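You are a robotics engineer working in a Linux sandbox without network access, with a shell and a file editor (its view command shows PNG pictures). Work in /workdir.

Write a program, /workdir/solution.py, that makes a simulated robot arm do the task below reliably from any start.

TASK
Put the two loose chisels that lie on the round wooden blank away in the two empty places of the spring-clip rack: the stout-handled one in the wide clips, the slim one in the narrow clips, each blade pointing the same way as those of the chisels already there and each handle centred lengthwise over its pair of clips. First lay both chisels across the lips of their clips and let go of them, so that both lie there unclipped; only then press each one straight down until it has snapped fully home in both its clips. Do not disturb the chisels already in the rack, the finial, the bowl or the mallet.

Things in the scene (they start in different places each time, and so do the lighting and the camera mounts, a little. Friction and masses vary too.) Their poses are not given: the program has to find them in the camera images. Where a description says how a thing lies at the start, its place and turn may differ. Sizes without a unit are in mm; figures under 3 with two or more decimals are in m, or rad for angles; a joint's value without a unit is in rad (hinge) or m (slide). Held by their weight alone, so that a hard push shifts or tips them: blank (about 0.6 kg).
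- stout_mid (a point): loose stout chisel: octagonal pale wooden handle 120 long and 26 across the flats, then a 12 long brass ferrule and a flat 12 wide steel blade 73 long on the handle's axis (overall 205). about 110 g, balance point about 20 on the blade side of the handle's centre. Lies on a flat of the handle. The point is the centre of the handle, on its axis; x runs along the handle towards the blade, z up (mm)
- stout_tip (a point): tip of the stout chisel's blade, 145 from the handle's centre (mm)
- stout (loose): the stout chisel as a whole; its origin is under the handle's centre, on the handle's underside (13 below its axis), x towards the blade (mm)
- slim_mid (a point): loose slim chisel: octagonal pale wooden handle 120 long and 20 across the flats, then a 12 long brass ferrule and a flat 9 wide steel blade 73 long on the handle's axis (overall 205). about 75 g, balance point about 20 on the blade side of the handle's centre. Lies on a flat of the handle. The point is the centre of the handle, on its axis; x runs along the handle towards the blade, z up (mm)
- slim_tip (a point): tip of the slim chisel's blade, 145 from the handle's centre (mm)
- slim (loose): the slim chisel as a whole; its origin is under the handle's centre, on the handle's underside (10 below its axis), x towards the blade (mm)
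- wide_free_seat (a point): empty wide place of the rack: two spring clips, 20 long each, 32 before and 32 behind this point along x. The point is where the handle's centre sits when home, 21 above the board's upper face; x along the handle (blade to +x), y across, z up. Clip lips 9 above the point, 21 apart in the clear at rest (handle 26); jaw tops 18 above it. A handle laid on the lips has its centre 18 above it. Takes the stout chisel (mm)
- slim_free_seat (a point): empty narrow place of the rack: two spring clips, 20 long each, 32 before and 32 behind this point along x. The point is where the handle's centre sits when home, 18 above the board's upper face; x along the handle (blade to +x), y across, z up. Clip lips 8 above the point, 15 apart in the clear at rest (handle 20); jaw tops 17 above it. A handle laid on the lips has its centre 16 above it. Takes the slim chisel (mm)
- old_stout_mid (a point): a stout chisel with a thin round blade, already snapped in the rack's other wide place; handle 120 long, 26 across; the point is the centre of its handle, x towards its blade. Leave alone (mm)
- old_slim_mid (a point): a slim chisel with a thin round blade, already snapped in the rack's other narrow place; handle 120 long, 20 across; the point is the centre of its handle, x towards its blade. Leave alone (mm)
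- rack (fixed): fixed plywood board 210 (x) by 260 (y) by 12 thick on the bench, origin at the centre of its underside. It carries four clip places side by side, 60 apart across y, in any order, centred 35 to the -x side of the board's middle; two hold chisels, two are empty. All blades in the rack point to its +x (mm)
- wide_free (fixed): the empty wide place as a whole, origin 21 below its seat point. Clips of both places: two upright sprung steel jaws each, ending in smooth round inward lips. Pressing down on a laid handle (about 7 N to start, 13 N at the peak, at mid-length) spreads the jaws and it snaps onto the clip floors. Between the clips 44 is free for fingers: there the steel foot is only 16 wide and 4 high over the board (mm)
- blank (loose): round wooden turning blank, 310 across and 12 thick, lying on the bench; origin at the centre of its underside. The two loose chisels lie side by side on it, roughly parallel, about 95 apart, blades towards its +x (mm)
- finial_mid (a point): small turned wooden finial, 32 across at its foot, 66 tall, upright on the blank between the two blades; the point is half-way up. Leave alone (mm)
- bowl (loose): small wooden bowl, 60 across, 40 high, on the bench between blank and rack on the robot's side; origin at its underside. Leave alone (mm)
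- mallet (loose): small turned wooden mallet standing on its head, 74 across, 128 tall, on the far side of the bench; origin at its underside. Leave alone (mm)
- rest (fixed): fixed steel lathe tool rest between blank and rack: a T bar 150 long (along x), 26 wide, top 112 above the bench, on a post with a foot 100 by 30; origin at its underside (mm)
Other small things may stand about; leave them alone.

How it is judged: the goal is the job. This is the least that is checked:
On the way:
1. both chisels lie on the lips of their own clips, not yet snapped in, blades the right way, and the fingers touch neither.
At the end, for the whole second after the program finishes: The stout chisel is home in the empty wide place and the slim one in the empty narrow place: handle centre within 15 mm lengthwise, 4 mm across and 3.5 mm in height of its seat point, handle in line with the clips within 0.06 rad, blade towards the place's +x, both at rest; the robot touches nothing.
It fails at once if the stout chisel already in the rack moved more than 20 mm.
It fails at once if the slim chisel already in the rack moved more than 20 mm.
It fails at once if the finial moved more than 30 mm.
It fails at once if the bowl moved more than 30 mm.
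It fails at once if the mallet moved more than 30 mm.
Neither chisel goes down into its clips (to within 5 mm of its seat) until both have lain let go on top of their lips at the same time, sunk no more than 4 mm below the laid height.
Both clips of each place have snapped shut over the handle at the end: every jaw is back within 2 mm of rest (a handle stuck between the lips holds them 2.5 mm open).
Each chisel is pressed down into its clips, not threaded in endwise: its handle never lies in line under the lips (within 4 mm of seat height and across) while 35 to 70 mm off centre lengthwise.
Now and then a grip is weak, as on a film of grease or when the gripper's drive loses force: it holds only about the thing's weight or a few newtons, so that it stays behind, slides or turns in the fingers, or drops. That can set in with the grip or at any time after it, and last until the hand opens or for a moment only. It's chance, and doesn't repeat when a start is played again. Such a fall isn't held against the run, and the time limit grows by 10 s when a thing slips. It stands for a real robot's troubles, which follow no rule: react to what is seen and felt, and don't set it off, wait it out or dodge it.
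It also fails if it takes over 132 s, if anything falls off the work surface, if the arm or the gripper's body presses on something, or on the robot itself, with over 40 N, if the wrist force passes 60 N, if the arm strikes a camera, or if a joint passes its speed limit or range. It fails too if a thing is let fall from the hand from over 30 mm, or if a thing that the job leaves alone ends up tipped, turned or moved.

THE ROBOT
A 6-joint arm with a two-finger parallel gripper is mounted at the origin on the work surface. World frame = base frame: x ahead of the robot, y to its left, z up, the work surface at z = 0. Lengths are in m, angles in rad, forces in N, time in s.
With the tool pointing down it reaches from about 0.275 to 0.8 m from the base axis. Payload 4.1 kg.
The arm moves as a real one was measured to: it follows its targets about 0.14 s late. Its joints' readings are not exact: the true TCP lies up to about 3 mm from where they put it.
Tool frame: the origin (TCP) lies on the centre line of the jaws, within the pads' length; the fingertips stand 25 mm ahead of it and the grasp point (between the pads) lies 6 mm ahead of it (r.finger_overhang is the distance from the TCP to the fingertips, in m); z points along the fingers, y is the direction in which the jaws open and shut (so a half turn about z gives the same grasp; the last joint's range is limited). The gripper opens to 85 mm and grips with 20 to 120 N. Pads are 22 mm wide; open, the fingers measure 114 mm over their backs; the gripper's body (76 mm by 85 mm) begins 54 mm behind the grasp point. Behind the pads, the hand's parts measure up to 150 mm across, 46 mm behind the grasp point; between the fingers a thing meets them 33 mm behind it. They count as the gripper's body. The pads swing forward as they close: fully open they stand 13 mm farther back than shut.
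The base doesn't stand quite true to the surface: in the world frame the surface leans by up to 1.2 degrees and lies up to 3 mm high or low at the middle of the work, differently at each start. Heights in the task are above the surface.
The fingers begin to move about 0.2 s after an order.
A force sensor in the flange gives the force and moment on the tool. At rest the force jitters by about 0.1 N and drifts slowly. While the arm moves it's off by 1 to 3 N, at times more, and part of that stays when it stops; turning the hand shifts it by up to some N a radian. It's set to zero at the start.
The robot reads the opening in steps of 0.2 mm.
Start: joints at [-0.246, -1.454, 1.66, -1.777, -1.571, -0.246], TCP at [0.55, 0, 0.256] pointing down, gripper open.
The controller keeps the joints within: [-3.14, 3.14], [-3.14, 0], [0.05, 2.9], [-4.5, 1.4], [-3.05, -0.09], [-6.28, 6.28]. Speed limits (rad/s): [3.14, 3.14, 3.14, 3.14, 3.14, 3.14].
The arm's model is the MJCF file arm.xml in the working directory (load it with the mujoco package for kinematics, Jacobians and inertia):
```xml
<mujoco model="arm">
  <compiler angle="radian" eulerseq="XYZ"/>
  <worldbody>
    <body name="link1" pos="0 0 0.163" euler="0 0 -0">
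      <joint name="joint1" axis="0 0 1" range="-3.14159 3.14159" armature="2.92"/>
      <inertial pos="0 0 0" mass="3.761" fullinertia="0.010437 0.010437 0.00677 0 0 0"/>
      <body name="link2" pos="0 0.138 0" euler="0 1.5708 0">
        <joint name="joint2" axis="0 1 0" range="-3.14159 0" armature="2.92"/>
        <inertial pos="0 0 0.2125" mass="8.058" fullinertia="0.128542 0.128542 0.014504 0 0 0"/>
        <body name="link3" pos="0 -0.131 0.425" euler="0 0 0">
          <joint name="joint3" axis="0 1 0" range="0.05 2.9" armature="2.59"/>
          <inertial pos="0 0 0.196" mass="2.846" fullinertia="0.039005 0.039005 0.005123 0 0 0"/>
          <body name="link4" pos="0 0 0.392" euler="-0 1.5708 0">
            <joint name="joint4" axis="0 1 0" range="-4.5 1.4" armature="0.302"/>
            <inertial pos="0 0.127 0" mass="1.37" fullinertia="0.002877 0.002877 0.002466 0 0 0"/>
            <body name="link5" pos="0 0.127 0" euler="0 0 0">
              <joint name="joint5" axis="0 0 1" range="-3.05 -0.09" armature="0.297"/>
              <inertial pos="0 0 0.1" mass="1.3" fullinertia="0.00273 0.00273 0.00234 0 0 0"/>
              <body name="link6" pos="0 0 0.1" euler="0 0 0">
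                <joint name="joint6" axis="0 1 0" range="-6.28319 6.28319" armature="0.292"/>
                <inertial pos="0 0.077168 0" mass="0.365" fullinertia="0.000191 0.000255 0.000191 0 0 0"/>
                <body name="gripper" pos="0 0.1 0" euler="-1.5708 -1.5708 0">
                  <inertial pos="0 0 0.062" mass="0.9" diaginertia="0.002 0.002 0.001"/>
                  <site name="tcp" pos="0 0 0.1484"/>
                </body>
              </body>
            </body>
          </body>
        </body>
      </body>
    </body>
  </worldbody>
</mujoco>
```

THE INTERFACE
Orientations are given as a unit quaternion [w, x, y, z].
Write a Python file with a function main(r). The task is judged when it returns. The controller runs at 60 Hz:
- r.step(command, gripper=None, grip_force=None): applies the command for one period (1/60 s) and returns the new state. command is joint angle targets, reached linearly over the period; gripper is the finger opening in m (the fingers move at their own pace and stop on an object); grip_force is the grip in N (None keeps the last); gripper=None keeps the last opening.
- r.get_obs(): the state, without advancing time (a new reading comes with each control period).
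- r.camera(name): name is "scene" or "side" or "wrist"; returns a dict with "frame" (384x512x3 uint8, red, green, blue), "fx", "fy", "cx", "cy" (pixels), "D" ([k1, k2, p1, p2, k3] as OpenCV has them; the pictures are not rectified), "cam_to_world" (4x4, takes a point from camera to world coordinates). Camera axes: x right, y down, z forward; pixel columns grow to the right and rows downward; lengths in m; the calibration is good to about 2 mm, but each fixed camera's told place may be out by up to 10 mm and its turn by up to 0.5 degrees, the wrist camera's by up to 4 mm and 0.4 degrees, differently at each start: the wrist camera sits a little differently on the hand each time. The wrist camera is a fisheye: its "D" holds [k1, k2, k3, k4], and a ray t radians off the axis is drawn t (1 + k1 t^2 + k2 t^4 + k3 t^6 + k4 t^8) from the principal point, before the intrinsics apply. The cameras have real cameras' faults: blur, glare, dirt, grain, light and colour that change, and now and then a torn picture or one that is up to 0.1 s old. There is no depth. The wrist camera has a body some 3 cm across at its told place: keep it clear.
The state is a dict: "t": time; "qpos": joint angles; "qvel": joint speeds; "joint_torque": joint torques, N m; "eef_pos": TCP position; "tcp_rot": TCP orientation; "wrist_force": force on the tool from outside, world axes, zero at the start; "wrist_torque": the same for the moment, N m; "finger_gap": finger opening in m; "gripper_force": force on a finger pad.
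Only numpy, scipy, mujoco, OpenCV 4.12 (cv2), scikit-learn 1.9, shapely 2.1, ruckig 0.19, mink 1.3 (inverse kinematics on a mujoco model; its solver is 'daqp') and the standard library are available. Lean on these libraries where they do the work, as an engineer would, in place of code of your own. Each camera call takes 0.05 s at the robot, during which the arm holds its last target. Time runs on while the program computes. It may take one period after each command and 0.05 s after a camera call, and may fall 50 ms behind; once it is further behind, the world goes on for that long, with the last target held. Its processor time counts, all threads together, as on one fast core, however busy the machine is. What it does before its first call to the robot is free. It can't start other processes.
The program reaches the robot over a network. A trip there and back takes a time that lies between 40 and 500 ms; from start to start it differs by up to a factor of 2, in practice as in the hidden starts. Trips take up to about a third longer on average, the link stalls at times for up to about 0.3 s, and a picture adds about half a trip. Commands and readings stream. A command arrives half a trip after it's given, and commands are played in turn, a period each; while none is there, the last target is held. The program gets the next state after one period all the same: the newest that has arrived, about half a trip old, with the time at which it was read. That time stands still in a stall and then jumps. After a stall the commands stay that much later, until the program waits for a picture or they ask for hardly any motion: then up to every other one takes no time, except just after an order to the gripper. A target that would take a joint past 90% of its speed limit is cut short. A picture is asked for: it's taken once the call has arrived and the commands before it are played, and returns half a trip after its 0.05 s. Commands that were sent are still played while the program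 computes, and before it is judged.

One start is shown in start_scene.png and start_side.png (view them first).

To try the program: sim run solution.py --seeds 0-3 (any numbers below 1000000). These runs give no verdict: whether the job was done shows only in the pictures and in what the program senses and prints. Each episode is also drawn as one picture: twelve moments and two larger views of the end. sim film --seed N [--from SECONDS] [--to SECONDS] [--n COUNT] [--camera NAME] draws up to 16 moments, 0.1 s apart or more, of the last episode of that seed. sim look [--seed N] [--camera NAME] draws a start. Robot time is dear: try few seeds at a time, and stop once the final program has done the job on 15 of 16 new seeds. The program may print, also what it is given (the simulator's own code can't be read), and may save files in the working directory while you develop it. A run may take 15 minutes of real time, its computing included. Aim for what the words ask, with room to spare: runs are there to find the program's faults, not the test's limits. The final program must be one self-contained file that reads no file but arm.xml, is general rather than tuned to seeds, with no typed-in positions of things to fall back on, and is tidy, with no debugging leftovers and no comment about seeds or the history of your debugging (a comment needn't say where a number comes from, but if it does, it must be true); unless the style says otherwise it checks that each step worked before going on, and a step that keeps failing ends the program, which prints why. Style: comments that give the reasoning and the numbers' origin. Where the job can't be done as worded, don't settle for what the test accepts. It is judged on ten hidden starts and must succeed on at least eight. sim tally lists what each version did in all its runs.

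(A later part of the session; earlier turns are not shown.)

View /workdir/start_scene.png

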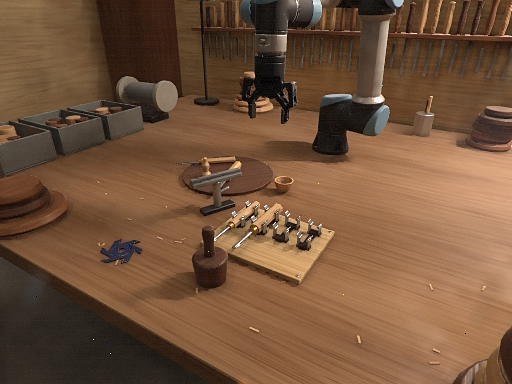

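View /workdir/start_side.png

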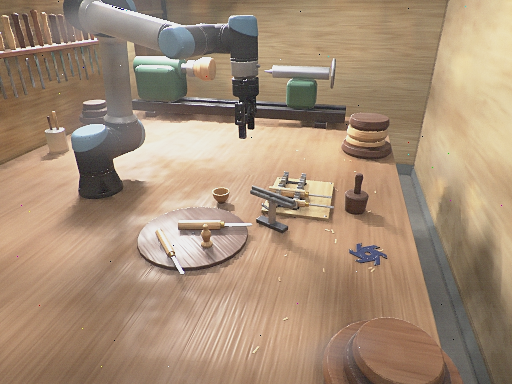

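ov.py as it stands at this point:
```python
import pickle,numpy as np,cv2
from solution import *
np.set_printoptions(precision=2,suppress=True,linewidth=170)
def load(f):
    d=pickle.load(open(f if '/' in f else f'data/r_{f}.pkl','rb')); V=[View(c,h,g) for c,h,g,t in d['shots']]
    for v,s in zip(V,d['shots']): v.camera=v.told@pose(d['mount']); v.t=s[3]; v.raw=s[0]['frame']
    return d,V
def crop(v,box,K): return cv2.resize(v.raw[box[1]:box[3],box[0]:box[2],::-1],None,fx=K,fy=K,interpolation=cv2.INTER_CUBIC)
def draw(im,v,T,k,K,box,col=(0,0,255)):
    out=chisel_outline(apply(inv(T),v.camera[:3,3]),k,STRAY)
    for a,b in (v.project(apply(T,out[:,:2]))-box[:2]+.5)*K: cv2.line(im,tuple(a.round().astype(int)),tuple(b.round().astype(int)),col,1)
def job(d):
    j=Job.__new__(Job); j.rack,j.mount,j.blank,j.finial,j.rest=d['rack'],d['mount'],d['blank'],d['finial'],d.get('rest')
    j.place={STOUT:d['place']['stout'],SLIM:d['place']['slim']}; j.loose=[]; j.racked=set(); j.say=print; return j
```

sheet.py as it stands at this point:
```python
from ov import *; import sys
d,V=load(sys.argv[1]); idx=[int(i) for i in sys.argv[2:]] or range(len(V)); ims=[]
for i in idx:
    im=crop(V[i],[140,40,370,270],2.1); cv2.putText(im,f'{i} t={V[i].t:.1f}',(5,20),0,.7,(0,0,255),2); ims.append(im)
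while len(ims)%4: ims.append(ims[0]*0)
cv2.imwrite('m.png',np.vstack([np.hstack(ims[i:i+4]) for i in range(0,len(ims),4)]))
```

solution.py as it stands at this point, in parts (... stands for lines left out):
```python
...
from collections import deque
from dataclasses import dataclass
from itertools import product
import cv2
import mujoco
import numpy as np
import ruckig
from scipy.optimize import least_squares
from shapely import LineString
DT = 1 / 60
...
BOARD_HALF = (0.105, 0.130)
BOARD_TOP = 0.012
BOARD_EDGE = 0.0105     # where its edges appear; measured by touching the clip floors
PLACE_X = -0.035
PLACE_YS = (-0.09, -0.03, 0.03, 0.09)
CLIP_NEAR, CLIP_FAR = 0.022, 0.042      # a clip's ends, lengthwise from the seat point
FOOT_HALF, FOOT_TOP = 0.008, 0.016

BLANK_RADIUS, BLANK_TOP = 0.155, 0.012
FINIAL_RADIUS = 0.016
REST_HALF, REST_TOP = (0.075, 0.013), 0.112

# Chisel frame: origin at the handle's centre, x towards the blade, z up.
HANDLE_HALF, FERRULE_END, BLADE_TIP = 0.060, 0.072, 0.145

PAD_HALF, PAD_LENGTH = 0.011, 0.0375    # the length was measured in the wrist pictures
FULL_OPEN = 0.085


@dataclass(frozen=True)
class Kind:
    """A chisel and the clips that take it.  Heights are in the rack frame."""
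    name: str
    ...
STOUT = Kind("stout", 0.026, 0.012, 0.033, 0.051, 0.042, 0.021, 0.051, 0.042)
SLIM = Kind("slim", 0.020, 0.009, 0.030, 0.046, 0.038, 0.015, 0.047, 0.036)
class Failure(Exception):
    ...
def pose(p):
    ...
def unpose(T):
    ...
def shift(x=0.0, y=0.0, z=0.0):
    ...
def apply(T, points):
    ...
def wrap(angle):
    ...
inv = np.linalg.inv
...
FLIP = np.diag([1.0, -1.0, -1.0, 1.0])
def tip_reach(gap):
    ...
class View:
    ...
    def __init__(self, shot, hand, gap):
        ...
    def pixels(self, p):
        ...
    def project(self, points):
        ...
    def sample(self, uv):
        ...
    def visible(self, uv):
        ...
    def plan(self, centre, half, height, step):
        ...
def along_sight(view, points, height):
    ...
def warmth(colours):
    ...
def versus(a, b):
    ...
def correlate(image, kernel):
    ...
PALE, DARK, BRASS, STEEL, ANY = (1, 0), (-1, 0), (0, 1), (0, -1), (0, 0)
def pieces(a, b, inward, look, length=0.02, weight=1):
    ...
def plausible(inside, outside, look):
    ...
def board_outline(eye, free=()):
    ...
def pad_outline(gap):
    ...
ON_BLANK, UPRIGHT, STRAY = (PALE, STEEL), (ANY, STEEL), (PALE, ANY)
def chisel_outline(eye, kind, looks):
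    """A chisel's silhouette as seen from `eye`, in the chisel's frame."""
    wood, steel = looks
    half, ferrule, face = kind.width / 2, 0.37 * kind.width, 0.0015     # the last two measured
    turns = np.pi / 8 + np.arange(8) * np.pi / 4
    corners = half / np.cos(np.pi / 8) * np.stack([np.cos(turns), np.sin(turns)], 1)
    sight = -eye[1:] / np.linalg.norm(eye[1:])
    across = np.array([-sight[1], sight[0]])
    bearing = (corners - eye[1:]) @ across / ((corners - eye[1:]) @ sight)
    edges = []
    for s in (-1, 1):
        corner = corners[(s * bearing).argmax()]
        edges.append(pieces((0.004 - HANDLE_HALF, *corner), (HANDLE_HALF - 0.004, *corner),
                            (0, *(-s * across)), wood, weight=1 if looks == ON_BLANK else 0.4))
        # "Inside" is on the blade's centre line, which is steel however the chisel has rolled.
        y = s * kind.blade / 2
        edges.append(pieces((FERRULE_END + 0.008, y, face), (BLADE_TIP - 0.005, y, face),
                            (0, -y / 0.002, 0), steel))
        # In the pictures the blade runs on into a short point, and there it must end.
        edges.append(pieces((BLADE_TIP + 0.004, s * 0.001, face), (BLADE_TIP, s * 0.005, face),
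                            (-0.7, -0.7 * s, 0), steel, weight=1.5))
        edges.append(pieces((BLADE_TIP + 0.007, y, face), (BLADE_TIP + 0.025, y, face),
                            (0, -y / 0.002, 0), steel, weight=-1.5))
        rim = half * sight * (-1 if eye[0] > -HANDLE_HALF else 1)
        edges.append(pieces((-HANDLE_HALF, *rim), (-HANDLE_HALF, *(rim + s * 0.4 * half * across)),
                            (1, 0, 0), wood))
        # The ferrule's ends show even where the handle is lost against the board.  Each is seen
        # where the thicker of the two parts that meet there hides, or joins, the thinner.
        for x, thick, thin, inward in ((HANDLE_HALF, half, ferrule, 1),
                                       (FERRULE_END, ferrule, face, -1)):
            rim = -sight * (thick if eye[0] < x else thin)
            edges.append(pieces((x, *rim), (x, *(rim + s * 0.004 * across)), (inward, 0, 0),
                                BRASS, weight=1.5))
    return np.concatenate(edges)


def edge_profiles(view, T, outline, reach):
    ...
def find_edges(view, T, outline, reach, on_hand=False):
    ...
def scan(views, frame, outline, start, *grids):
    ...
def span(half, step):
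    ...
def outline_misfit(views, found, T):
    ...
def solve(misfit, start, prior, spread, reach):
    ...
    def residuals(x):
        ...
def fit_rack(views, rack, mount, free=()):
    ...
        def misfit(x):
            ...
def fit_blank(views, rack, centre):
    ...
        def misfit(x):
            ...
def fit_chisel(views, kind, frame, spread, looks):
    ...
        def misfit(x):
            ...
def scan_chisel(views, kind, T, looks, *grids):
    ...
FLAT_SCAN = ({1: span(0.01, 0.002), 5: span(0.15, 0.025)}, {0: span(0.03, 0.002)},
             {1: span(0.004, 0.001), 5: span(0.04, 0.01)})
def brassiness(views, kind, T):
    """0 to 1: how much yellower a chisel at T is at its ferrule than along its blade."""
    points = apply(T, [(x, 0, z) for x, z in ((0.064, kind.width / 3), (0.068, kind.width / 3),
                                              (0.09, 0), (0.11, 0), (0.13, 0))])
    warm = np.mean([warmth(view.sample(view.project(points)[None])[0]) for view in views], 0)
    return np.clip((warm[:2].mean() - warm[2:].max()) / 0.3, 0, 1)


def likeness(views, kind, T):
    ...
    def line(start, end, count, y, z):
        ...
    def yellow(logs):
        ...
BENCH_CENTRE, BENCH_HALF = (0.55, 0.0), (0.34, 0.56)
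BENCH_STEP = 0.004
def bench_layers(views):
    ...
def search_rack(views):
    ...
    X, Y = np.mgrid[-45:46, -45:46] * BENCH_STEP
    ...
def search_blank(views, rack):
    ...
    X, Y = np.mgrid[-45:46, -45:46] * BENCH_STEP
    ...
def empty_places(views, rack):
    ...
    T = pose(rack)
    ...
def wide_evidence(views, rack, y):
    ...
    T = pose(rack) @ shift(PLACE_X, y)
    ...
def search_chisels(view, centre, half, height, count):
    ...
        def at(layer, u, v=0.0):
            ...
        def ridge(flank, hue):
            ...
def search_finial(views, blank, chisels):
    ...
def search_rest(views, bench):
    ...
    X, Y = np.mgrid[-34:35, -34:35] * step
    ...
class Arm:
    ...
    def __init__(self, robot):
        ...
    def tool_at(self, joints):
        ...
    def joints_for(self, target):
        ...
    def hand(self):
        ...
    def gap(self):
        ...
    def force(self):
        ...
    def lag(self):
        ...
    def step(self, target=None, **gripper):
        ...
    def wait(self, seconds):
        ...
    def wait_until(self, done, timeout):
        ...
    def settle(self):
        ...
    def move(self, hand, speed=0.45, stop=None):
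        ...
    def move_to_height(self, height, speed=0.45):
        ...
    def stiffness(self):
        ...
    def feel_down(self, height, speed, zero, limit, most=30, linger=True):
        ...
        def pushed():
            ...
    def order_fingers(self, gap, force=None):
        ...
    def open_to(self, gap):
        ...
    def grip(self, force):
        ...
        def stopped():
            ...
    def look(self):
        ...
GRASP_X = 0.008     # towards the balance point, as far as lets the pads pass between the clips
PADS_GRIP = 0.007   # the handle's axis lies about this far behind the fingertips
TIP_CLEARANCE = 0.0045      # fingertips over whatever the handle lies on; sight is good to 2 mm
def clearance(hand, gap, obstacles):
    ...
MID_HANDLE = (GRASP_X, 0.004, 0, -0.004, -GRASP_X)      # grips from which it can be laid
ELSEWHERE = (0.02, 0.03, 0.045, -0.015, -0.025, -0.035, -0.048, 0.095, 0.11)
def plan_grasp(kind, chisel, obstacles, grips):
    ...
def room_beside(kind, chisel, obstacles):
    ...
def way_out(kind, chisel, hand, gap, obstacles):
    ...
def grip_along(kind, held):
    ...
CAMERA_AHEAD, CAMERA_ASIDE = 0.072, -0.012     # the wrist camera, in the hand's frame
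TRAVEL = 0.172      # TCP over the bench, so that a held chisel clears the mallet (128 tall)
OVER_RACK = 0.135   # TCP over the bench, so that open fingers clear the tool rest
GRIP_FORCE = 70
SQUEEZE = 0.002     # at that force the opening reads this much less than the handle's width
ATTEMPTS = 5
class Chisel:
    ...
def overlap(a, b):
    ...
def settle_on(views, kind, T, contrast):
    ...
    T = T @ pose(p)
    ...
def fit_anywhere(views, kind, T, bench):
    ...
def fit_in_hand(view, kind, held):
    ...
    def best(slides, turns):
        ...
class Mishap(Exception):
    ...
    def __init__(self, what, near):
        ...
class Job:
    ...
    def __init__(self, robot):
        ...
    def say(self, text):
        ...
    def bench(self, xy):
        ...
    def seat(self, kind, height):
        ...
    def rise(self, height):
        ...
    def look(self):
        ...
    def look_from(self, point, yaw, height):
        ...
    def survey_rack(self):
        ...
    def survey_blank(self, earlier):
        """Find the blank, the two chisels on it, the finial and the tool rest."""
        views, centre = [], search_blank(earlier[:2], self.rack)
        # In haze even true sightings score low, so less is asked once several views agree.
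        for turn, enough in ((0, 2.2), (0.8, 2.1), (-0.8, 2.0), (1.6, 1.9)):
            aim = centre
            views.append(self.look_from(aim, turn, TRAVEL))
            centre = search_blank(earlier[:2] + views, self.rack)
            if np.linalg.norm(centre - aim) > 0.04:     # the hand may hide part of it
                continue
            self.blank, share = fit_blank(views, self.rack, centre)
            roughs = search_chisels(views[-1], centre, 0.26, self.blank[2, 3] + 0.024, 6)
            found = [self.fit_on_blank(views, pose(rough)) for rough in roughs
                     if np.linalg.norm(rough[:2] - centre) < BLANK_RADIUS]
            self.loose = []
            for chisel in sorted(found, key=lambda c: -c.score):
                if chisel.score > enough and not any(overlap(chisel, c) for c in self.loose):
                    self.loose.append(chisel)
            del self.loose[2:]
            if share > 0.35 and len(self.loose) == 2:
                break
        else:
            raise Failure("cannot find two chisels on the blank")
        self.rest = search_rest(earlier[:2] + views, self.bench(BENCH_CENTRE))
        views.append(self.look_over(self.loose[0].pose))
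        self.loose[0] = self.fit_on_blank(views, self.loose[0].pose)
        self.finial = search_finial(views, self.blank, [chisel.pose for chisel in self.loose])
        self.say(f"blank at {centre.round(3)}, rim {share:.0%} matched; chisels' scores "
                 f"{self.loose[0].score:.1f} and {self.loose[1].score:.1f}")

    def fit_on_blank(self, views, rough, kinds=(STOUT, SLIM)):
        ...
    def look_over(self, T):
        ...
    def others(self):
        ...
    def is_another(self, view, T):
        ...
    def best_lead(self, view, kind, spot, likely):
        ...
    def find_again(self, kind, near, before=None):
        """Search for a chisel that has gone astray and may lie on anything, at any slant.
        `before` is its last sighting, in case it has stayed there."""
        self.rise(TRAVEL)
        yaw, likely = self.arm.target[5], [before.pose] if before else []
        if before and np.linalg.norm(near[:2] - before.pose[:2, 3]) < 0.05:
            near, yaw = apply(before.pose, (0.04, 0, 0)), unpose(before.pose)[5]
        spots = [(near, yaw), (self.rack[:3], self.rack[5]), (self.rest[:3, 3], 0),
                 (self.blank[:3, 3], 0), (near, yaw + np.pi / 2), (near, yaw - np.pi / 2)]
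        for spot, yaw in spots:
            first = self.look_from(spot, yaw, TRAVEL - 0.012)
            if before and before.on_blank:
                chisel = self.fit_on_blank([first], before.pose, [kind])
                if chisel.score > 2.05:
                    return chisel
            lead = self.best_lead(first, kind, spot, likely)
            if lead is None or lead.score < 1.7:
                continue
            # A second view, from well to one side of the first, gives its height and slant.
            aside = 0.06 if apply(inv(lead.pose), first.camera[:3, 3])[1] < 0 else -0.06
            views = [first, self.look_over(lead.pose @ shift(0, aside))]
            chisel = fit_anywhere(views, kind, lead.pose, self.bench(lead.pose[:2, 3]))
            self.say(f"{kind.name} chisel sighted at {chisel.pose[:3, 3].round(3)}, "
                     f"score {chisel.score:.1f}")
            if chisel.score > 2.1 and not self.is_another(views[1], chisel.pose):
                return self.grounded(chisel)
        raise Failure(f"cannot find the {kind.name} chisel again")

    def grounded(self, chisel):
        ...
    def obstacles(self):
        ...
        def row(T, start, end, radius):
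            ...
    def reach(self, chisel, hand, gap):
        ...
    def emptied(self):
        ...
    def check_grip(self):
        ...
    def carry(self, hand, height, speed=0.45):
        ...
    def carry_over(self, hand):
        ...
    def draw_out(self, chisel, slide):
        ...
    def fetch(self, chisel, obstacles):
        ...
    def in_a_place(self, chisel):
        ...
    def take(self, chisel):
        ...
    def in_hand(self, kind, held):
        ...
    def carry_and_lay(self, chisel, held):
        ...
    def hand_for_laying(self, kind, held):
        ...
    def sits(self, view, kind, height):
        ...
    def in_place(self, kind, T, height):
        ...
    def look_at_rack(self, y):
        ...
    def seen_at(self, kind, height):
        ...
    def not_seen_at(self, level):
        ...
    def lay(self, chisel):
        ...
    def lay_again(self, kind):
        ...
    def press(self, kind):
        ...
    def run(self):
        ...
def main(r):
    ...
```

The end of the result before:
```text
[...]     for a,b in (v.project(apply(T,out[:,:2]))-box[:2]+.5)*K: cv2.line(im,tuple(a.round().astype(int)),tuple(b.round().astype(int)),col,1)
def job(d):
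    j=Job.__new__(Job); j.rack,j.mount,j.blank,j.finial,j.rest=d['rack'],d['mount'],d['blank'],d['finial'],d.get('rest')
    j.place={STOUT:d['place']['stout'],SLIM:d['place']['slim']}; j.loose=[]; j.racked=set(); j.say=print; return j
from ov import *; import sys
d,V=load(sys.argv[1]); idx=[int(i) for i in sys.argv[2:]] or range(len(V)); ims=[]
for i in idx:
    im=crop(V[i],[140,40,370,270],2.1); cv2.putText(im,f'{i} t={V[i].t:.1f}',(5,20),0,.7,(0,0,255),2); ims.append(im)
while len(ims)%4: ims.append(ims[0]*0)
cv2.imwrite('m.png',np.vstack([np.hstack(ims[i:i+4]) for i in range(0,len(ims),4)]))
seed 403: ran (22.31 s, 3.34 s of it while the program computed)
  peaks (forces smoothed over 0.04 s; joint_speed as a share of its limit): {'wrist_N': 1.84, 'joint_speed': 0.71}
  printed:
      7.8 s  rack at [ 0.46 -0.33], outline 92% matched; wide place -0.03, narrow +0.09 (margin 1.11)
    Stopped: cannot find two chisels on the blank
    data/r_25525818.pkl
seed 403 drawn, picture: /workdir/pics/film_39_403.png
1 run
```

```bash
cd /workdir && cat > t40.py <<'EOF'
from ov import *; import sys
d,V=load(sys.argv[1]); j=job(d)
print(len(V)); 
B=V[4:]
for n in range(1,len(B)+1):
    views=B[:n]
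    centre=search_blank(V[:2]+views,j.rack); j.blank,share=fit_blank(views,j.rack,centre); print(n,centre,share)
    for r in search_chisels(views[-1],centre,0.26,j.blank[2,3]+0.024,6):
        c=j.fit_on_blank(views,pose(r)); p=unpose(inv(j.blank)@c.pose)
        print('  ',r,round(np.linalg.norm(r[:2]-centre),3),c.kind.name,round(c.score,2),(p*1000)[:3],p[5].round(2),round(brassiness(views,c.kind,c.pose),2),round(likeness(views,c.kind,c.pose),2))
EOF
python3 t40.py 25525818; python3 sheet.py 25525818 4 5 6 7
```

View /workdir/m.png

```text
8
1 [0.46 0.25] 0.7272727272727273
   [ 0.43  0.24  0.02  0.    0.   -1.61] 0.032 stout 2.79 [-36.71 -11.84  25.22] -1.73 1.0 0.93
   [0.48 0.37 0.02 0.   0.   2.79] 0.118 slim 1.82 [ 39.77 103.19  22.13] 2.66 0.45 0.64
   [ 0.41  0.38  0.02  0.    0.   -0.21] 0.139 slim 1.0 [-37.74 138.7   22.  ] -0.41 0.0 0.3
   [0.43 0.26 0.02 0.   0.   1.75] 0.033 stout 1.2 [-36.73 -11.92  25.22] 1.41 0.05 0.35
   [0.55 0.34 0.02 0.   0.   2.72] 0.128 slim 0.86 [80.83 82.58 21.96] 2.66 0.0 0.29
   [ 0.53  0.04  0.02  0.    0.   -0.21] 0.223 stout 0.57 [  39.14 -223.95   25.02] -0.31 0.16 0.28
2 [0.46 0.26] 0.7272727272727273
   [0.48 0.37 0.02 0.   0.   2.79] 0.113 slim 1.92 [ 40.75 103.4   22.27] 2.67 0.41 0.54
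   [ 0.42  0.25  0.02  0.    0.   -1.54] 0.036 stout 2.73 [-36.78 -12.02  25.34] -1.73 1.0 0.89
   [ 0.41  0.39  0.02  0.    0.   -0.21] 0.138 stout 0.96 [-31.73 149.09  24.65] -0.52 0.0 0.3
   [0.43 0.26 0.02 0.   0.   1.75] 0.031 stout 1.2 [-36.81 -12.14  25.4 ] 1.41 0.05 0.35
   [0.54 0.35 0.02 0.   0.   2.72] 0.121 slim 1.03 [75.6  84.79 22.23] 2.66 0.0 0.36
   [ 0.28  0.42  0.02  0.    0.   -0.21] 0.243 stout 1.55 [-157.32  205.17   25.12] -0.49 0.76 0.31
3 [0.46 0.26] 0.7557251908396947
   [ 0.42  0.24  0.02  0.    0.   -1.54] 0.04 stout 2.74 [-36.85 -11.82  25.48] -1.73 1.0 0.81
   [0.49 0.37 0.02 0.   0.   2.86] 0.12 slim 1.8 [ 40.69 103.45  22.38] 2.67 0.32 0.51
   [0.42 0.25 0.02 0.   0.   1.68] 0.035 stout 1.23 [-36.91 -12.1   25.46] 1.41 0.14 0.33
   [0.47 0.05 0.02 0.   0.   0.42] 0.204 slim 1.39 [ -25.74 -206.75   22.05] 0.23 0.87 0.33
   [ 0.67  0.13  0.02  0.    0.   -2.79] 0.245 stout 0.45 [ 183.74 -152.68   25.01] -2.79 0.0 0.29
   [ 0.53  0.04  0.02  0.    0.   -0.21] 0.23 stout 0.61 [  37.82 -225.95   25.06] -0.29 0.17 0.29
4 [0.46 0.26] 0.75
   [ 0.43  0.24  0.02  0.    0.   -1.61] 0.034 stout 2.75 [-36.79 -11.88  25.5 ] -1.73 1.0 0.86
   [0.49 0.37 0.02 0.   0.   2.79] 0.113 slim 1.76 [ 40.62 103.28  22.57] 2.67 0.31 0.5
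   [ 0.28  0.42  0.02  0.    0.   -0.21] 0.245 slim 1.34 [-154.44  207.03   21.78] -0.51 0.67 0.32
   [0.42 0.25 0.02 0.   0.   1.68] 0.035 stout 1.25 [-36.87 -12.22  25.52] 1.41 0.15 0.33
   [0.56 0.3  0.02 0.   0.   2.65] 0.114 stout 0.93 [114.78   8.36  24.92] 2.43 0.37 0.36
   [0.53 0.35 0.02 0.   0.   3.  ] 0.121 slim 1.21 [53.68 96.47 22.28] 2.67 0.18 0.31
```

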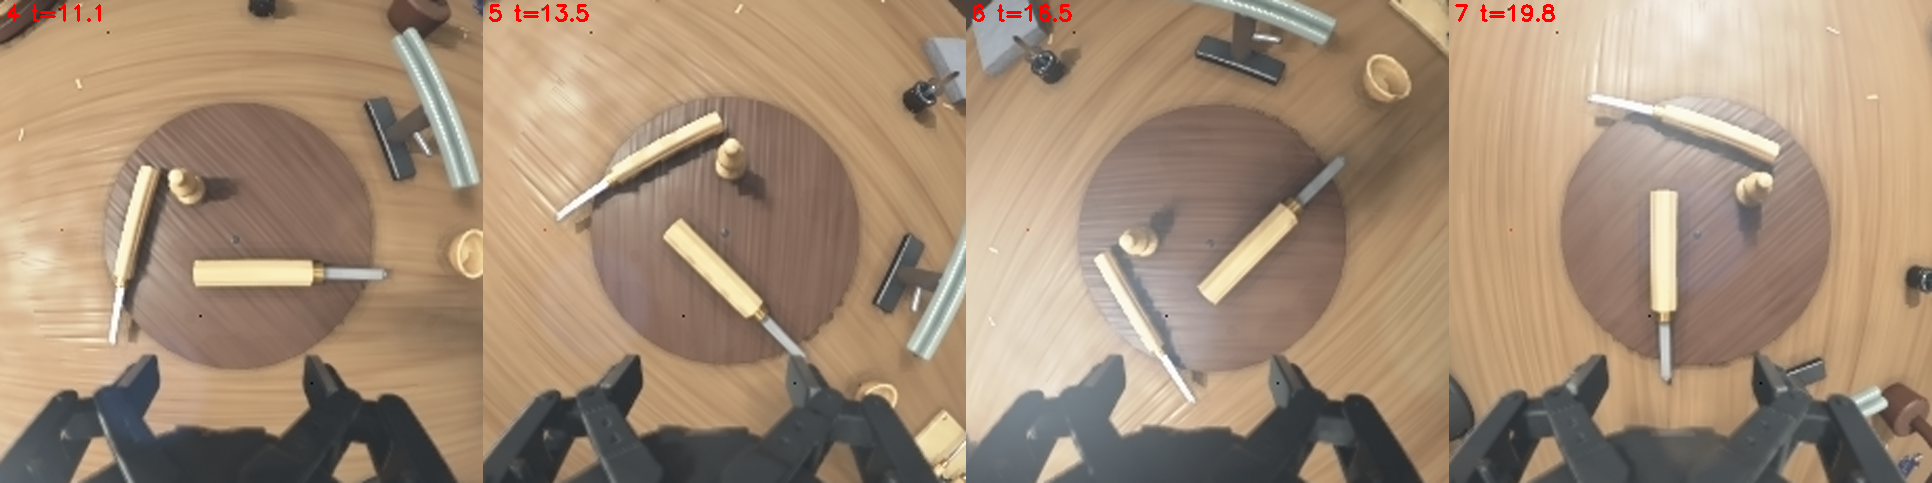

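```bash
cd /workdir && cat > t41.py <<'EOF'
from ov import *; import sys
d,V=load('25525818'); j=job(d); B=V[4:]
centre=search_blank(V[:2]+B,j.rack); j.blank,share=fit_blank(B,j.rack,centre)
r=search_chisels(B[0],centre,0.26,j.blank[2,3]+0.024,6)[1]; print(unpose(inv(j.blank)@pose(r))*[1000,1000,1000,1,1,1])
c=j.fit_on_blank(B,pose(r))
for dx in np.arange(-.03,.05,.005):
    T=c.pose@shift(dx); T2,con=scan_chisel(B,SLIM,T,ON_BLANK,{1:span(.003,.001),5:span(.02,.01)})
    print(round(dx,3),round(con,3),round(brassiness(B,SLIM,T2),2),round(likeness(B,SLIM,T2),2),round(fit_chisel(B,SLIM,T2,(0.02, 0.02, 0.0007, 0.001, 0.003, 0.1),ON_BLANK)[1],2))
ims=[]
for v in B:
    uv=v.project(apply(c.pose,[(0.04,0,0)]))[0].astype(int); box=np.array([uv[0]-55,uv[1]-55,uv[0]+55,uv[1]+55]); im=crop(v,box,4.5); im2=im.copy(); draw(im,v,c.pose,SLIM,4.5,box); ims.append(np.vstack([im,im2]))
cv2.imwrite('m.png',np.hstack(ims))
EOF
python3 t41.py
```

View /workdir/m.png

```text
[ 41.02 100.    24.31  -0.     0.01   2.63]
-0.03 0.399 0.0 0.35 0.57
-0.025 0.37 0.0 0.31 0.58
-0.02 0.434 0.0 0.3 0.71
-0.015 0.487 0.17 0.32 0.67
-0.01 0.517 0.33 0.33 0.73
-0.005 0.564 0.34 0.47 0.84
0.0 0.637 0.33 0.49 0.84
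0.005 0.515 0.18 0.39 0.85
0.01 0.469 0.01 0.37 0.7
0.015 0.447 0.0 0.36 0.66
0.02 0.429 0.0 0.34 0.67
0.025 0.38 0.0 0.33 0.59
0.03 0.36 0.0 0.31 0.56
0.035 0.347 0.0 0.3 0.54
0.04 0.322 0.0 0.29 0.49
0.045 0.29 0.0 0.28 0.43
```

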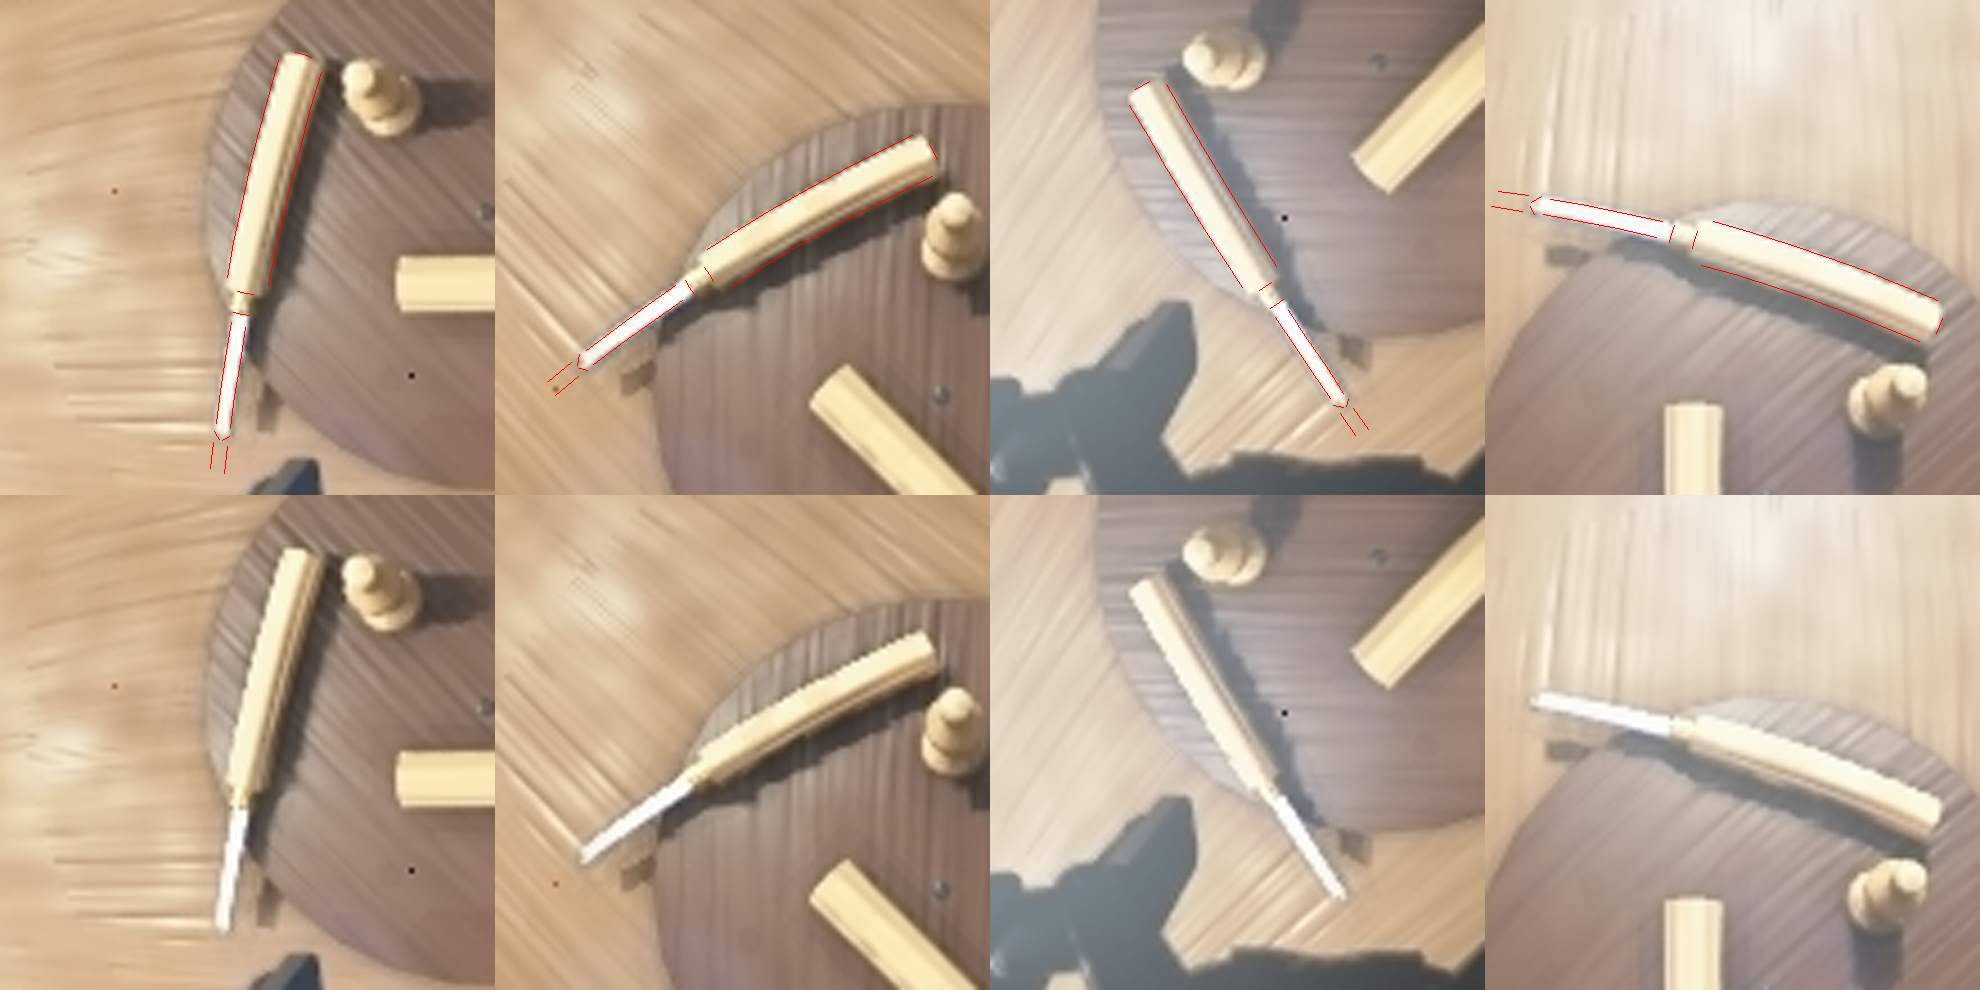

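```bash
cd /workdir && ls data/r_*.pkl | wc -l && cat > t42.py <<'EOF'
from ov import *; import glob
from multiprocessing import Pool
def one(f):
    cv2.setNumThreads(1)
    try: d,V=load(f); j=job(d)
    except Exception as e: return []
    if d['blank'] is None: return []
    B=[]
    for v in V[2:]:
        if v.gap<.08: break
        if np.linalg.norm(v.camera[:2,3]-j.blank[:2,3])<.13: B.append(v)
    if not B: return []
    centre=search_blank(V[:2]+B,j.rack); j.blank,_=fit_blank(B,j.rack,centre)
    def cands(views):
        out=[]
        for r in search_chisels(views[-1],centre,0.26,j.blank[2,3]+0.024,6):
            if np.linalg.norm(r[:2]-centre)>BLANK_RADIUS: continue
            c=j.fit_on_blank(views,pose(r)); b=brassiness(views,c.kind,c.pose)
            _,con=scan_chisel(views,c.kind,c.pose,ON_BLANK,{0:np.zeros(1)})
            out.append((c,c.score-b-con,con,b,likeness(views,c.kind,c.pose)))
        return out
    true=[]
    for c,*_ in sorted(cands(B)+cands(B[:1]),key=lambda x:-x[0].score):
        if not any(overlap(c,t) for t in true): true.append(c)
    true=true[:2]; rows=[]
    for views in [[b] for b in B]+[B]:
        for c,*x in cands(views):
            e=[unpose(inv(t.pose)@c.pose) for t in true]
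            ok=any(np.hypot(*p[:2])<.006 and abs(p[5])<.05 for p in e)
            ovl=any(overlap(c,t) for t in true)
            rows.append([int(f[7:-4]),len(views),ok,ovl,*x])
    return rows
R=np.array(sum(Pool(8).map(one,glob.glob('data/r_*.pkl')),[]),float); np.save('cand.npy',R)
T,F=R[R[:,2]==1],R[R[:,2]==0]; print(len(T),len(F))
print('true, lowest'); print(T[np.argsort(T[:,4:7].sum(1))[:14]])
print('true, lowest share+contrast'); print(T[np.argsort(T[:,4:6].sum(1))[:10]])
print('false, highest'); print(F[np.argsort(-F[:,4:7].sum(1))[:14]])
print('false, highest share+contrast'); print(F[np.argsort(-F[:,4:6].sum(1))[:14]])
EOF
OMP_NUM_THREADS=1 python3 t42.py
```

```text
26
162 217
true, lowest
[[25525818.          1.          1.          1.          0.89        0.57        0.15        0.41]
 [25525818.          1.          1.          1.          0.84        0.6         0.26        0.48]
 [25033132.          1.          1.          1.          0.75        0.58        0.4         0.4 ]
 [25525818.          4.          1.          1.          0.83        0.63        0.31        0.5 ]
 [24415061.          1.          1.          1.          0.8         0.61        0.39        0.35]
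 [25525818.          1.          1.          1.          0.72        0.66        0.44        0.64]
 [22588772.          1.          1.          1.          0.95        0.45        0.48        0.41]
 [24034372.          1.          1.          1.          0.39        0.59        0.99        0.82]
 [25525818.          1.          1.          1.          0.9         0.69        0.38        0.41]
 [23982656.          1.          1.          1.          0.89        0.74        0.36        0.57]
 [24415061.          1.          1.          1.          0.94        0.74        0.37        0.63]
 [24552444.          1.          1.          1.          0.78        0.55        0.71        0.78]
 [24650220.          1.          1.          1.          0.9         0.52        0.66        0.48]
 [24415061.          4.          1.          1.          0.88        0.68        0.53        0.5 ]]
true, lowest share+contrast
[[24034372.          1.          1.          1.          0.39        0.59        0.99        0.82]
 [24598033.          1.          1.          1.          0.56        0.64        1.          0.85]
 [24715645.          2.          1.          1.          0.48        0.73        1.          0.91]
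 [24034372.          2.          1.          1.          0.48        0.74        1.          0.89]
 [24598033.          2.          1.          1.          0.54        0.7         1.          0.86]
 [24598033.          1.          1.          1.          0.65        0.66        1.          0.82]
 [25033132.          1.          1.          1.          0.75        0.58        0.4         0.4 ]
 [25033132.          3.          1.          1.          0.84        0.49        0.88        0.37]
 [24552444.          1.          1.          1.          0.78        0.55        0.71        0.78]
 [25525818.          1.          1.          1.          0.72        0.66        0.44        0.64]]
false, highest
[[24435569.          1.          0.          1.          0.88        0.8         1.          0.9 ]
 [24415061.          1.          0.          1.          0.87        0.67        1.          0.86]
 [24415061.          1.          0.          1.          0.9         0.64        1.          0.63]
 [25039643.          2.          0.          1.          0.64        0.59        1.          0.62]
 [23689210.          2.          0.          1.          0.73        0.54        0.9         0.46]
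 [23982656.          2.          0.          1.          0.72        0.54        0.83        0.4 ]
 [25163775.          1.          0.          1.          0.42        0.5         1.          0.46]
 [24656959.          1.          0.          1.          0.39        0.46        1.          0.47]
 [25197620.          1.          0.          1.          0.73        0.57        0.54        0.77]
 [25197620.          1.          0.          1.          0.73        0.57        0.54        0.77]
 [24656959.          2.          0.          1.          0.4         0.41        1.          0.48]
 [25039643.          1.          0.          1.          0.45        0.37        1.          0.42]
 [23387035.          1.          0.          1.          0.46        0.4         0.92        0.44]
 [25039643.          2.          0.          1.          0.4         0.41        0.97        0.51]]
false, highest share+contrast
[[24435569.          1.          0.          1.          0.88        0.8         1.          0.9 ]
 [24415061.          1.          0.          1.          0.87        0.67        1.          0.86]
 [24415061.          1.          0.          1.          0.9         0.64        1.          0.63]
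 [24932275.          2.          0.          1.          0.76        0.55        0.          0.3 ]
 [24034372.          1.          0.          1.          0.77        0.53        0.14        0.36]
 [25197620.          1.          0.          1.          0.73        0.57        0.54        0.77]
 [25197620.          1.          0.          1.          0.73        0.57        0.54        0.77]
 [24715645.          1.          0.          1.          0.77        0.51        0.          0.38]
 [24932275.          1.          0.          1.          0.71        0.57        0.          0.3 ]
 [23689210.          2.          0.          1.          0.73        0.54        0.9         0.46]
 [23982656.          2.          0.          1.          0.72        0.54        0.83        0.4 ]
 [24656959.          1.          0.          1.          0.7         0.54        0.43        0.32]
 [25039643.          1.          0.          1.          0.75        0.49        0.          0.31]
 [25039643.          2.          0.          1.          0.64        0.59        1.          0.62]]
```

```bash
cd /workdir && sed -i 's/rows.append(\[int(f\[7:-4\]),len(views),ok,ovl,\*x\])/b=min(e,key=lambda p:np.hypot(*p[:2])); rows.append([int(f[7:-4]),len(views),ok,ovl,*x,1000*b[0],1000*b[1],b[5]])/' t42.py && cat >> t42.py <<'EOF'
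N=F[F[:,3]==0]; print('not overlapping',len(N)); print(N[np.argsort(-N[:,4:7].sum(1))[:8]])
EOF
OMP_NUM_THREADS=1 python3 t42.py | sed -n '/false, highest$/,/false, highest share/p;/not overl/,$p'
```

```text
false, highest
[[24435569.          1.          0.          1.          0.88        0.8         1.          0.9       -59.68        8.88       -0.33]
 [24415061.          1.          0.          1.          0.87        0.67        1.          0.86      -29.47      -41.74        1.7 ]
 [24415061.          1.          0.          1.          0.9         0.64        1.          0.63      -24.21      -42.82        1.64]
 [25039643.          2.          0.          1.          0.64        0.59        1.          0.62       -7.2         0.97       -0.  ]
 [23689210.          2.          0.          1.          0.73        0.54        0.9         0.46       -8.48       -0.27        0.  ]
 [23982656.          2.          0.          1.          0.72        0.54        0.83        0.4        -9.47       -0.01       -0.  ]
 [25163775.          1.          0.          1.          0.42        0.5         1.          0.46        2.91       26.4        -0.24]
 [24656959.          1.          0.          1.          0.39        0.46        1.          0.47      134.41      -10.1         3.07]
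 [25197620.          1.          0.          1.          0.73        0.57        0.54        0.77       -7.95       -0.         -0.  ]
 [25197620.          1.          0.          1.          0.73        0.57        0.54        0.77       -7.95       -0.         -0.  ]
 [24656959.          2.          0.          1.          0.4         0.41        1.          0.48      133.47       -9.41        3.07]
 [25039643.          1.          0.          1.          0.45        0.37        1.          0.42       -1.27      -31.82        0.27]
 [23387035.          1.          0.          1.          0.46        0.4         0.92        0.44        8.3        39.12       -0.44]
 [25039643.          2.          0.          1.          0.4         0.41        0.97        0.51      131.87      -10.26        3.01]]
false, highest share+contrast
not overlapping 10
[[24415061.          1.          0.          0.          0.38        0.29        1.          0.14      -34.68      -54.94        0.12]
 [24556482.          1.          0.          0.          0.54        0.31        0.36        0.19      165.45      -69.74        3.  ]
 [24014592.          5.          0.          0.          0.3         0.34        0.41        0.24       73.11        9.76       -0.01]
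 [25525818.          1.          0.          0.          0.28        0.28        0.44        0.29     -111.81       48.01       -0.25]
 [25525818.          4.          0.          0.          0.3         0.27        0.37        0.36     -110.2        49.46       -0.24]
 [24650220.          1.          0.          0.          0.34        0.3         0.25        0.23       55.5        72.26       -3.  ]
 [24650220.          1.          0.          0.          0.22        0.28        0.23        0.21       38.39       74.08       -2.94]
 [24556482.          2.          0.          0.          0.38        0.25        0.          0.16      127.89      -63.78        2.87]]
```

```bash
cd /workdir && cat > t43.py <<'EOF'
from ov import *; import glob
from multiprocessing import Pool
def brass2(views,kind,T):
    r=0.37*kind.width
    fer=[(x,r*np.sin(a),r*np.cos(a)) for a in (-.6,0,.6) for x in (.064,.068)]
    points=apply(T,fer+[(x,0,0) for x in (.09,.11,.13)])
    warm=np.mean([warmth(v.sample(v.project(points)[None])[0]) for v in views],0)
    return np.clip((warm[:6].reshape(3,2).mean(1).max()-warm[6:].max())/.3,0,1)
def one(f):
    cv2.setNumThreads(1)
    try: d,V=load(f); j=job(d)
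    except Exception as e: return []
    rows=[]
    for i,v in enumerate(V):
        p=apply(inv(pose(j.rack)),v.camera[:3,3])
        if i<1 or v.gap<.08 or abs(p[0])>.06 or abs(p[1])>.15: continue
        for kind in (STOUT,SLIM):
            if abs(p[1]-j.place[kind])>.1: continue
            scans={h:scan_chisel([v],kind,j.seat(kind,h),UPRIGHT,{0:span(.012,.001)}) for h in (kind.laid,kind.seat)}
            h=max(scans,key=lambda h:scans[h][1]); T,con=scans[h]
            q,share=fit_chisel([v],kind,T,(0.005,0.002,0.002,0.001,0.02,0.02),UPRIGHT); T=T@pose(q)
            rows.append([int(f[7:-4]),i,v.t,kind is STOUT,share,con,brassiness([v],kind,T),brass2([v],kind,T)])
    return rows
if __name__=='__main__':
    R=np.array(sum(Pool(8).map(one,glob.glob('data/r_*.pkl')),[]),float)
    E=R[R[:,2]<12]; print('empty',len(E)); print(E[np.argsort(-E[:,4])[:8]])
    L=R[(R[:,2]>12)&(R[:,4]>.5)]; print('later',len(L)); print(L[np.argsort(L[:,6])[:14]]); print(L[np.argsort(L[:,4])[:10]])
    d,V=load('25525818'); j=job(d); T=j.blank@pose([.0407,.1034,.0223,0,0,2.67])
    print([(round(brassiness([v],SLIM,T),2),round(brass2([v],SLIM,T),2)) for v in V[4:]])
EOF
OMP_NUM_THREADS=1 python3 t43.py
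```

```text
empty 130
[[23292673.          2.          5.64        0.          0.62        0.31        0.          0.  ]
 [23689210.          3.          6.93        1.          0.58        0.29        0.          0.  ]
 [25163775.          2.          5.49        0.          0.58        0.31        0.          0.  ]
 [23387035.          3.          6.87        0.          0.54        0.29        0.          0.  ]
 [25525818.          3.          7.78        0.          0.54        0.2         0.          0.  ]
 [23982656.          2.          5.61        1.          0.54        0.23        0.          0.  ]
 [23387035.          3.          6.87        1.          0.52        0.27        0.          0.  ]
 [24034372.          3.          7.53        0.          0.5         0.24        0.          0.  ]]
later 152
[[24014592.          8.         26.47        0.          0.58        0.32        0.11        0.12]
 [25163775.         12.         51.57        0.          0.92        0.72        0.28        1.  ]
 [25033132.          9.         35.27        0.          0.75        0.48        0.49        0.58]
 [25163775.         13.         53.43        1.          0.77        0.61        0.52        1.  ]
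 [24034372.         15.         70.18        0.          0.81        0.63        0.53        1.  ]
 [25033132.         13.         57.86        1.          0.74        0.47        0.55        0.69]
 [24435569.         18.         97.16        1.          0.8         0.55        0.62        1.  ]
 [24034372.         10.         47.67        0.          0.85        0.62        0.63        1.  ]
 [25163775.         16.         78.67        0.          0.81        0.7         0.7         1.  ]
 [24552444.         12.         49.24        1.          0.92        0.52        0.75        0.79]
 [25033132.         15.         80.51        0.          0.77        0.53        0.75        0.81]
 [24552444.         15.         71.78        1.          0.85        0.53        0.79        0.8 ]
 [25163775.         15.         57.23        1.          0.85        0.66        0.83        1.  ]
 [25033132.         14.         59.22        0.          0.81        0.55        0.83        0.85]]
[[23797446.          9.         37.56        0.          0.54        0.43        1.          1.  ]
 [23387035.         14.         65.55        0.          0.58        0.64        1.          1.  ]
 [24014592.          8.         26.47        0.          0.58        0.32        0.11        0.12]
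 [24598033.         17.         90.12        1.          0.58        0.59        1.          1.  ]
 [24932275.         13.         55.79        1.          0.58        0.54        1.          1.  ]
 [24932275.         14.         77.42        1.          0.62        0.51        1.          1.  ]
 [23797446.         10.         40.03        0.          0.62        0.43        1.          1.  ]
 [24715645.         14.         75.35        0.          0.65        0.64        1.          1.  ]
 [24932275.         12.         54.53        1.          0.65        0.49        1.          1.  ]
 [24618690.         18.        115.42        0.          0.65        0.65        1.          1.  ]]
[(np.float32(0.44), np.float32(0.72)), (np.float32(0.38), np.float32(0.66)), (np.float32(0.15), np.float32(0.21)), (np.float32(0.27), np.float32(0.4))]
```

```bash
cd /workdir && cat > /tmp/ed.py <<'EOF'
s=open('solution.py').read()
def rep(a,b):
    global s
    assert s.count(a)==1,(s.count(a),a)
    s=s.replace(a,b)
rep('''    """0 to 1: how much yellower a chisel at T is at its ferrule than along its blade."""
    points = apply(T, [(x, 0, z) for x, z in ((0.064, kind.width / 3), (0.068, kind.width / 3),
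                                              (0.09, 0), (0.11, 0), (0.13, 0))])
    warm = np.mean([warmth(view.sample(view.project(points)[None])[0]) for view in views], 0)
    return np.clip((warm[:2].mean() - warm[2:].max()) / 0.3, 0, 1)
''','''    """0 to 1: how much yellower a chisel at T is at its ferrule than along its blade.  A glint
    can bleach part of the ferrule, so the yellowest of three strips along it counts."""
    radius = FERRULE_RADIUS * kind.width
    ferrule = [(x, radius * np.sin(turn), radius * np.cos(turn))
               for turn in (-0.6, 0, 0.6) for x in (0.064, 0.068)]
    points = apply(T, ferrule + [(x, 0, 0) for x in (0.09, 0.11, 0.13)])
    warm = np.mean([warmth(view.sample(view.project(points)[None])[0]) for view in views], 0)
    return np.clip((warm[:6].reshape(3, 2).mean(1).max() - warm[6:].max()) / 0.3, 0, 1)
''')
rep('''    half, ferrule, face = kind.width / 2, 0.37 * kind.width, 0.0015     # the last two measured
''','''    half, ferrule, face = kind.width / 2, FERRULE_RADIUS * kind.width, BLADE_FACE
''')
rep('''HANDLE_HALF, FERRULE_END, BLADE_TIP = 0.060, 0.072, 0.145
''','''HANDLE_HALF, FERRULE_END, BLADE_TIP = 0.060, 0.072, 0.145
FERRULE_RADIUS = 0.37   # as a share of the handle's width; measured in the pictures
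BLADE_FACE = 0.0015     # the blade's upper face; measured in the pictures
''')
rep('''        # In haze even true sightings score low, so less is asked once several views agree.
        for turn, enough in ((0, 2.2), (0.8, 2.1), (-0.8, 2.0), (1.6, 1.9)):''','''        # In haze or glare even true sightings score low, so less is asked once several views agree.
        for turn, enough in ((0, 2.2), (0.8, 2.0), (-0.8, 1.8), (1.6, 1.6)):''')
rep('''                chisel = self.fit_on_blank([first], before.pose, [kind])
                if chisel.score > 2.05:
''','''                chisel = self.fit_on_blank([first], before.pose, [kind])
                # A weak fit will do if it lands just where the chisel was.
                change = unpose(inv(before.pose) @ chisel.pose)
                unmoved = np.hypot(*change[:2]) < 0.005 and abs(change[5]) < 0.04
                if chisel.score > (1.5 if unmoved else 2.05):
''')
open('solution.py','w').write(s)
EOF
cp solution.py old/v9.py; python3 /tmp/ed.py; awk 'length>100{print FNR}' solution.py; grep -l fit_in_hand t*.py; OMP_NUM_THREADS=1 python3 t42.py | sed -n '1,/true, lowest share/p;/false, highest$/,/false, highest share/p;/not overl/,$p'
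cat > t44.py <<'EOF'
from ov import *; import glob, importlib.util
from multiprocessing import Pool
sp=importlib.util.spec_from_file_location('v9','old/v9.py'); O=importlib.util.module_from_spec(sp); sys=__import__('sys'); sys.modules['v9']=O; sp.loader.exec_module(O)
import solution as N
def one(f):
    cv2.setNumThreads(1)
    try: d,V=load(f)
    except Exception: return []
    rows=[]
    for i,v in enumerate(V):
        if not .015<v.gap<.028: continue
        k=STOUT if v.gap>.021 else SLIM
        p=unpose(v.hand)[4]; corner=PAD_HALF*abs(np.sin(p)); below=max(.003,(k.width/2-TIP_CLEARANCE-corner)/np.cos(p))
        held=inv(pose([GRASP_X,0,0,0,p,0])@shift(z=tip_reach(k.width)-below))
        rows.append((f[7:-4],i,O.fit_in_hand(v,O.STOUT if k is STOUT else O.SLIM,held)[1],N.fit_in_hand(v,k,held)[1]))
    return rows
R=sum(Pool(8).map(one,glob.glob('data/r_*.pkl')),[]); print(len(R),[r for r in R if r[2] or r[3]])
EOF
OMP_NUM_THREADS=1 python3 t44.py
```

```text
t10.py
162 217
true, lowest
[[25525818.          1.          1.          1.          0.89        0.57        0.21        0.41       -0.57       -0.69        0.01]
 [25033132.          1.          1.          1.          0.75        0.58        0.4         0.4         0.97        1.21       -0.01]
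 [25525818.          1.          1.          1.          0.84        0.6         0.39        0.48       -0.36       -0.89        0.01]
 [25525818.          4.          1.          1.          0.83        0.63        0.49        0.5        -0.65       -0.62        0.01]
 [24034372.          1.          1.          1.          0.39        0.59        1.          0.82       -4.22        1.37       -0.01]
 [22588772.          1.          1.          1.          0.95        0.45        0.6         0.41       -0.21        0.37        0.  ]
 [25525818.          1.          1.          1.          0.72        0.66        0.71        0.64        0.          0.         -0.  ]
 [25033132.          3.          1.          1.          0.85        0.61        0.68        0.39        0.26        0.43       -0.  ]
 [24415061.          1.          1.          1.          0.8         0.61        0.75        0.35        2.45        0.73       -0.  ]
 [24598033.          1.          1.          1.          0.56        0.64        1.          0.85       -5.         -0.79        0.01]
 [25033132.          3.          1.          1.          0.84        0.49        0.87        0.37        0.          0.         -0.  ]
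 [24715645.          2.          1.          1.          0.48        0.73        1.          0.91       -1.04        0.47       -0.  ]
 [24034372.          2.          1.          1.          0.48        0.74        1.          0.89       -1.48        0.63       -0.  ]
 [24598033.          2.          1.          1.          0.54        0.7         1.          0.86       -3.26       -0.8         0.  ]]
true, lowest share+contrast
false, highest
[[24435569.          1.          0.          1.          0.88        0.8         1.          0.9       -59.68        8.88       -0.33]
 [24415061.          1.          0.          1.          0.87        0.67        1.          0.86      -29.47      -41.74        1.7 ]
 [24415061.          1.          0.          1.          0.9         0.64        1.          0.63      -24.21      -42.82        1.64]
 [23689210.          2.          0.          1.          0.73        0.54        1.          0.46       -8.48       -0.27        0.  ]
 [25039643.          2.          0.          1.          0.64        0.59        1.          0.62       -7.2         0.97       -0.  ]
 [23982656.          2.          0.          1.          0.72        0.54        0.89        0.4        -9.47       -0.01       -0.  ]
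 [25197620.          1.          0.          1.          0.73        0.57        0.8         0.77       -7.95       -0.         -0.  ]
 [25197620.          1.          0.          1.          0.73        0.57        0.8         0.77       -7.95       -0.         -0.  ]
 [23797446.          1.          0.          1.          0.52        0.45        1.          0.17       90.25       -6.39        3.07]
 [25163775.          1.          0.          1.          0.42        0.5         1.          0.46        2.91       26.4        -0.24]
 [24932275.          1.          0.          1.          0.43        0.5         1.          0.17       86.77       -5.62        3.08]
 [24932275.          1.          0.          1.          0.43        0.46        1.          0.12       85.89       -7.6         3.06]
 [23292673.          1.          0.          1.          0.74        0.5         0.64        0.3       -12.93       -0.06       -0.  ]
 [24014592.          1.          0.          1.          0.41        0.47        1.          0.3        85.92        2.76        0.07]]
false, highest share+contrast
not overlapping 9
[[24415061.          1.          0.          0.          0.38        0.29        1.          0.14      -34.68      -54.94        0.12]
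 [24556482.          1.          0.          0.          0.54        0.31        0.71        0.19      165.45      -69.74        3.  ]
 [25525818.          1.          0.          0.          0.28        0.28        0.64        0.29     -111.81       48.01       -0.25]
 [25525818.          4.          0.          0.          0.3         0.27        0.57        0.36     -110.2        49.46       -0.24]
 [24014592.          5.          0.          0.          0.3         0.34        0.46        0.24       73.06        9.38       -0.01]
 [24650220.          1.          0.          0.          0.34        0.3         0.26        0.23       55.5        72.26       -3.  ]
 [24650220.          1.          0.          0.          0.22        0.28        0.24        0.21       38.39       74.08       -2.94]
 [24556482.          2.          0.          0.          0.38        0.25        0.          0.16      127.89      -63.78        2.87]]
86 [('24034372', 8, True, True), ('24034372', 9, True, True), ('24415061', 8, True, True), ('24031898', 8, True, True), ('24031898', 9, True, True)]
```

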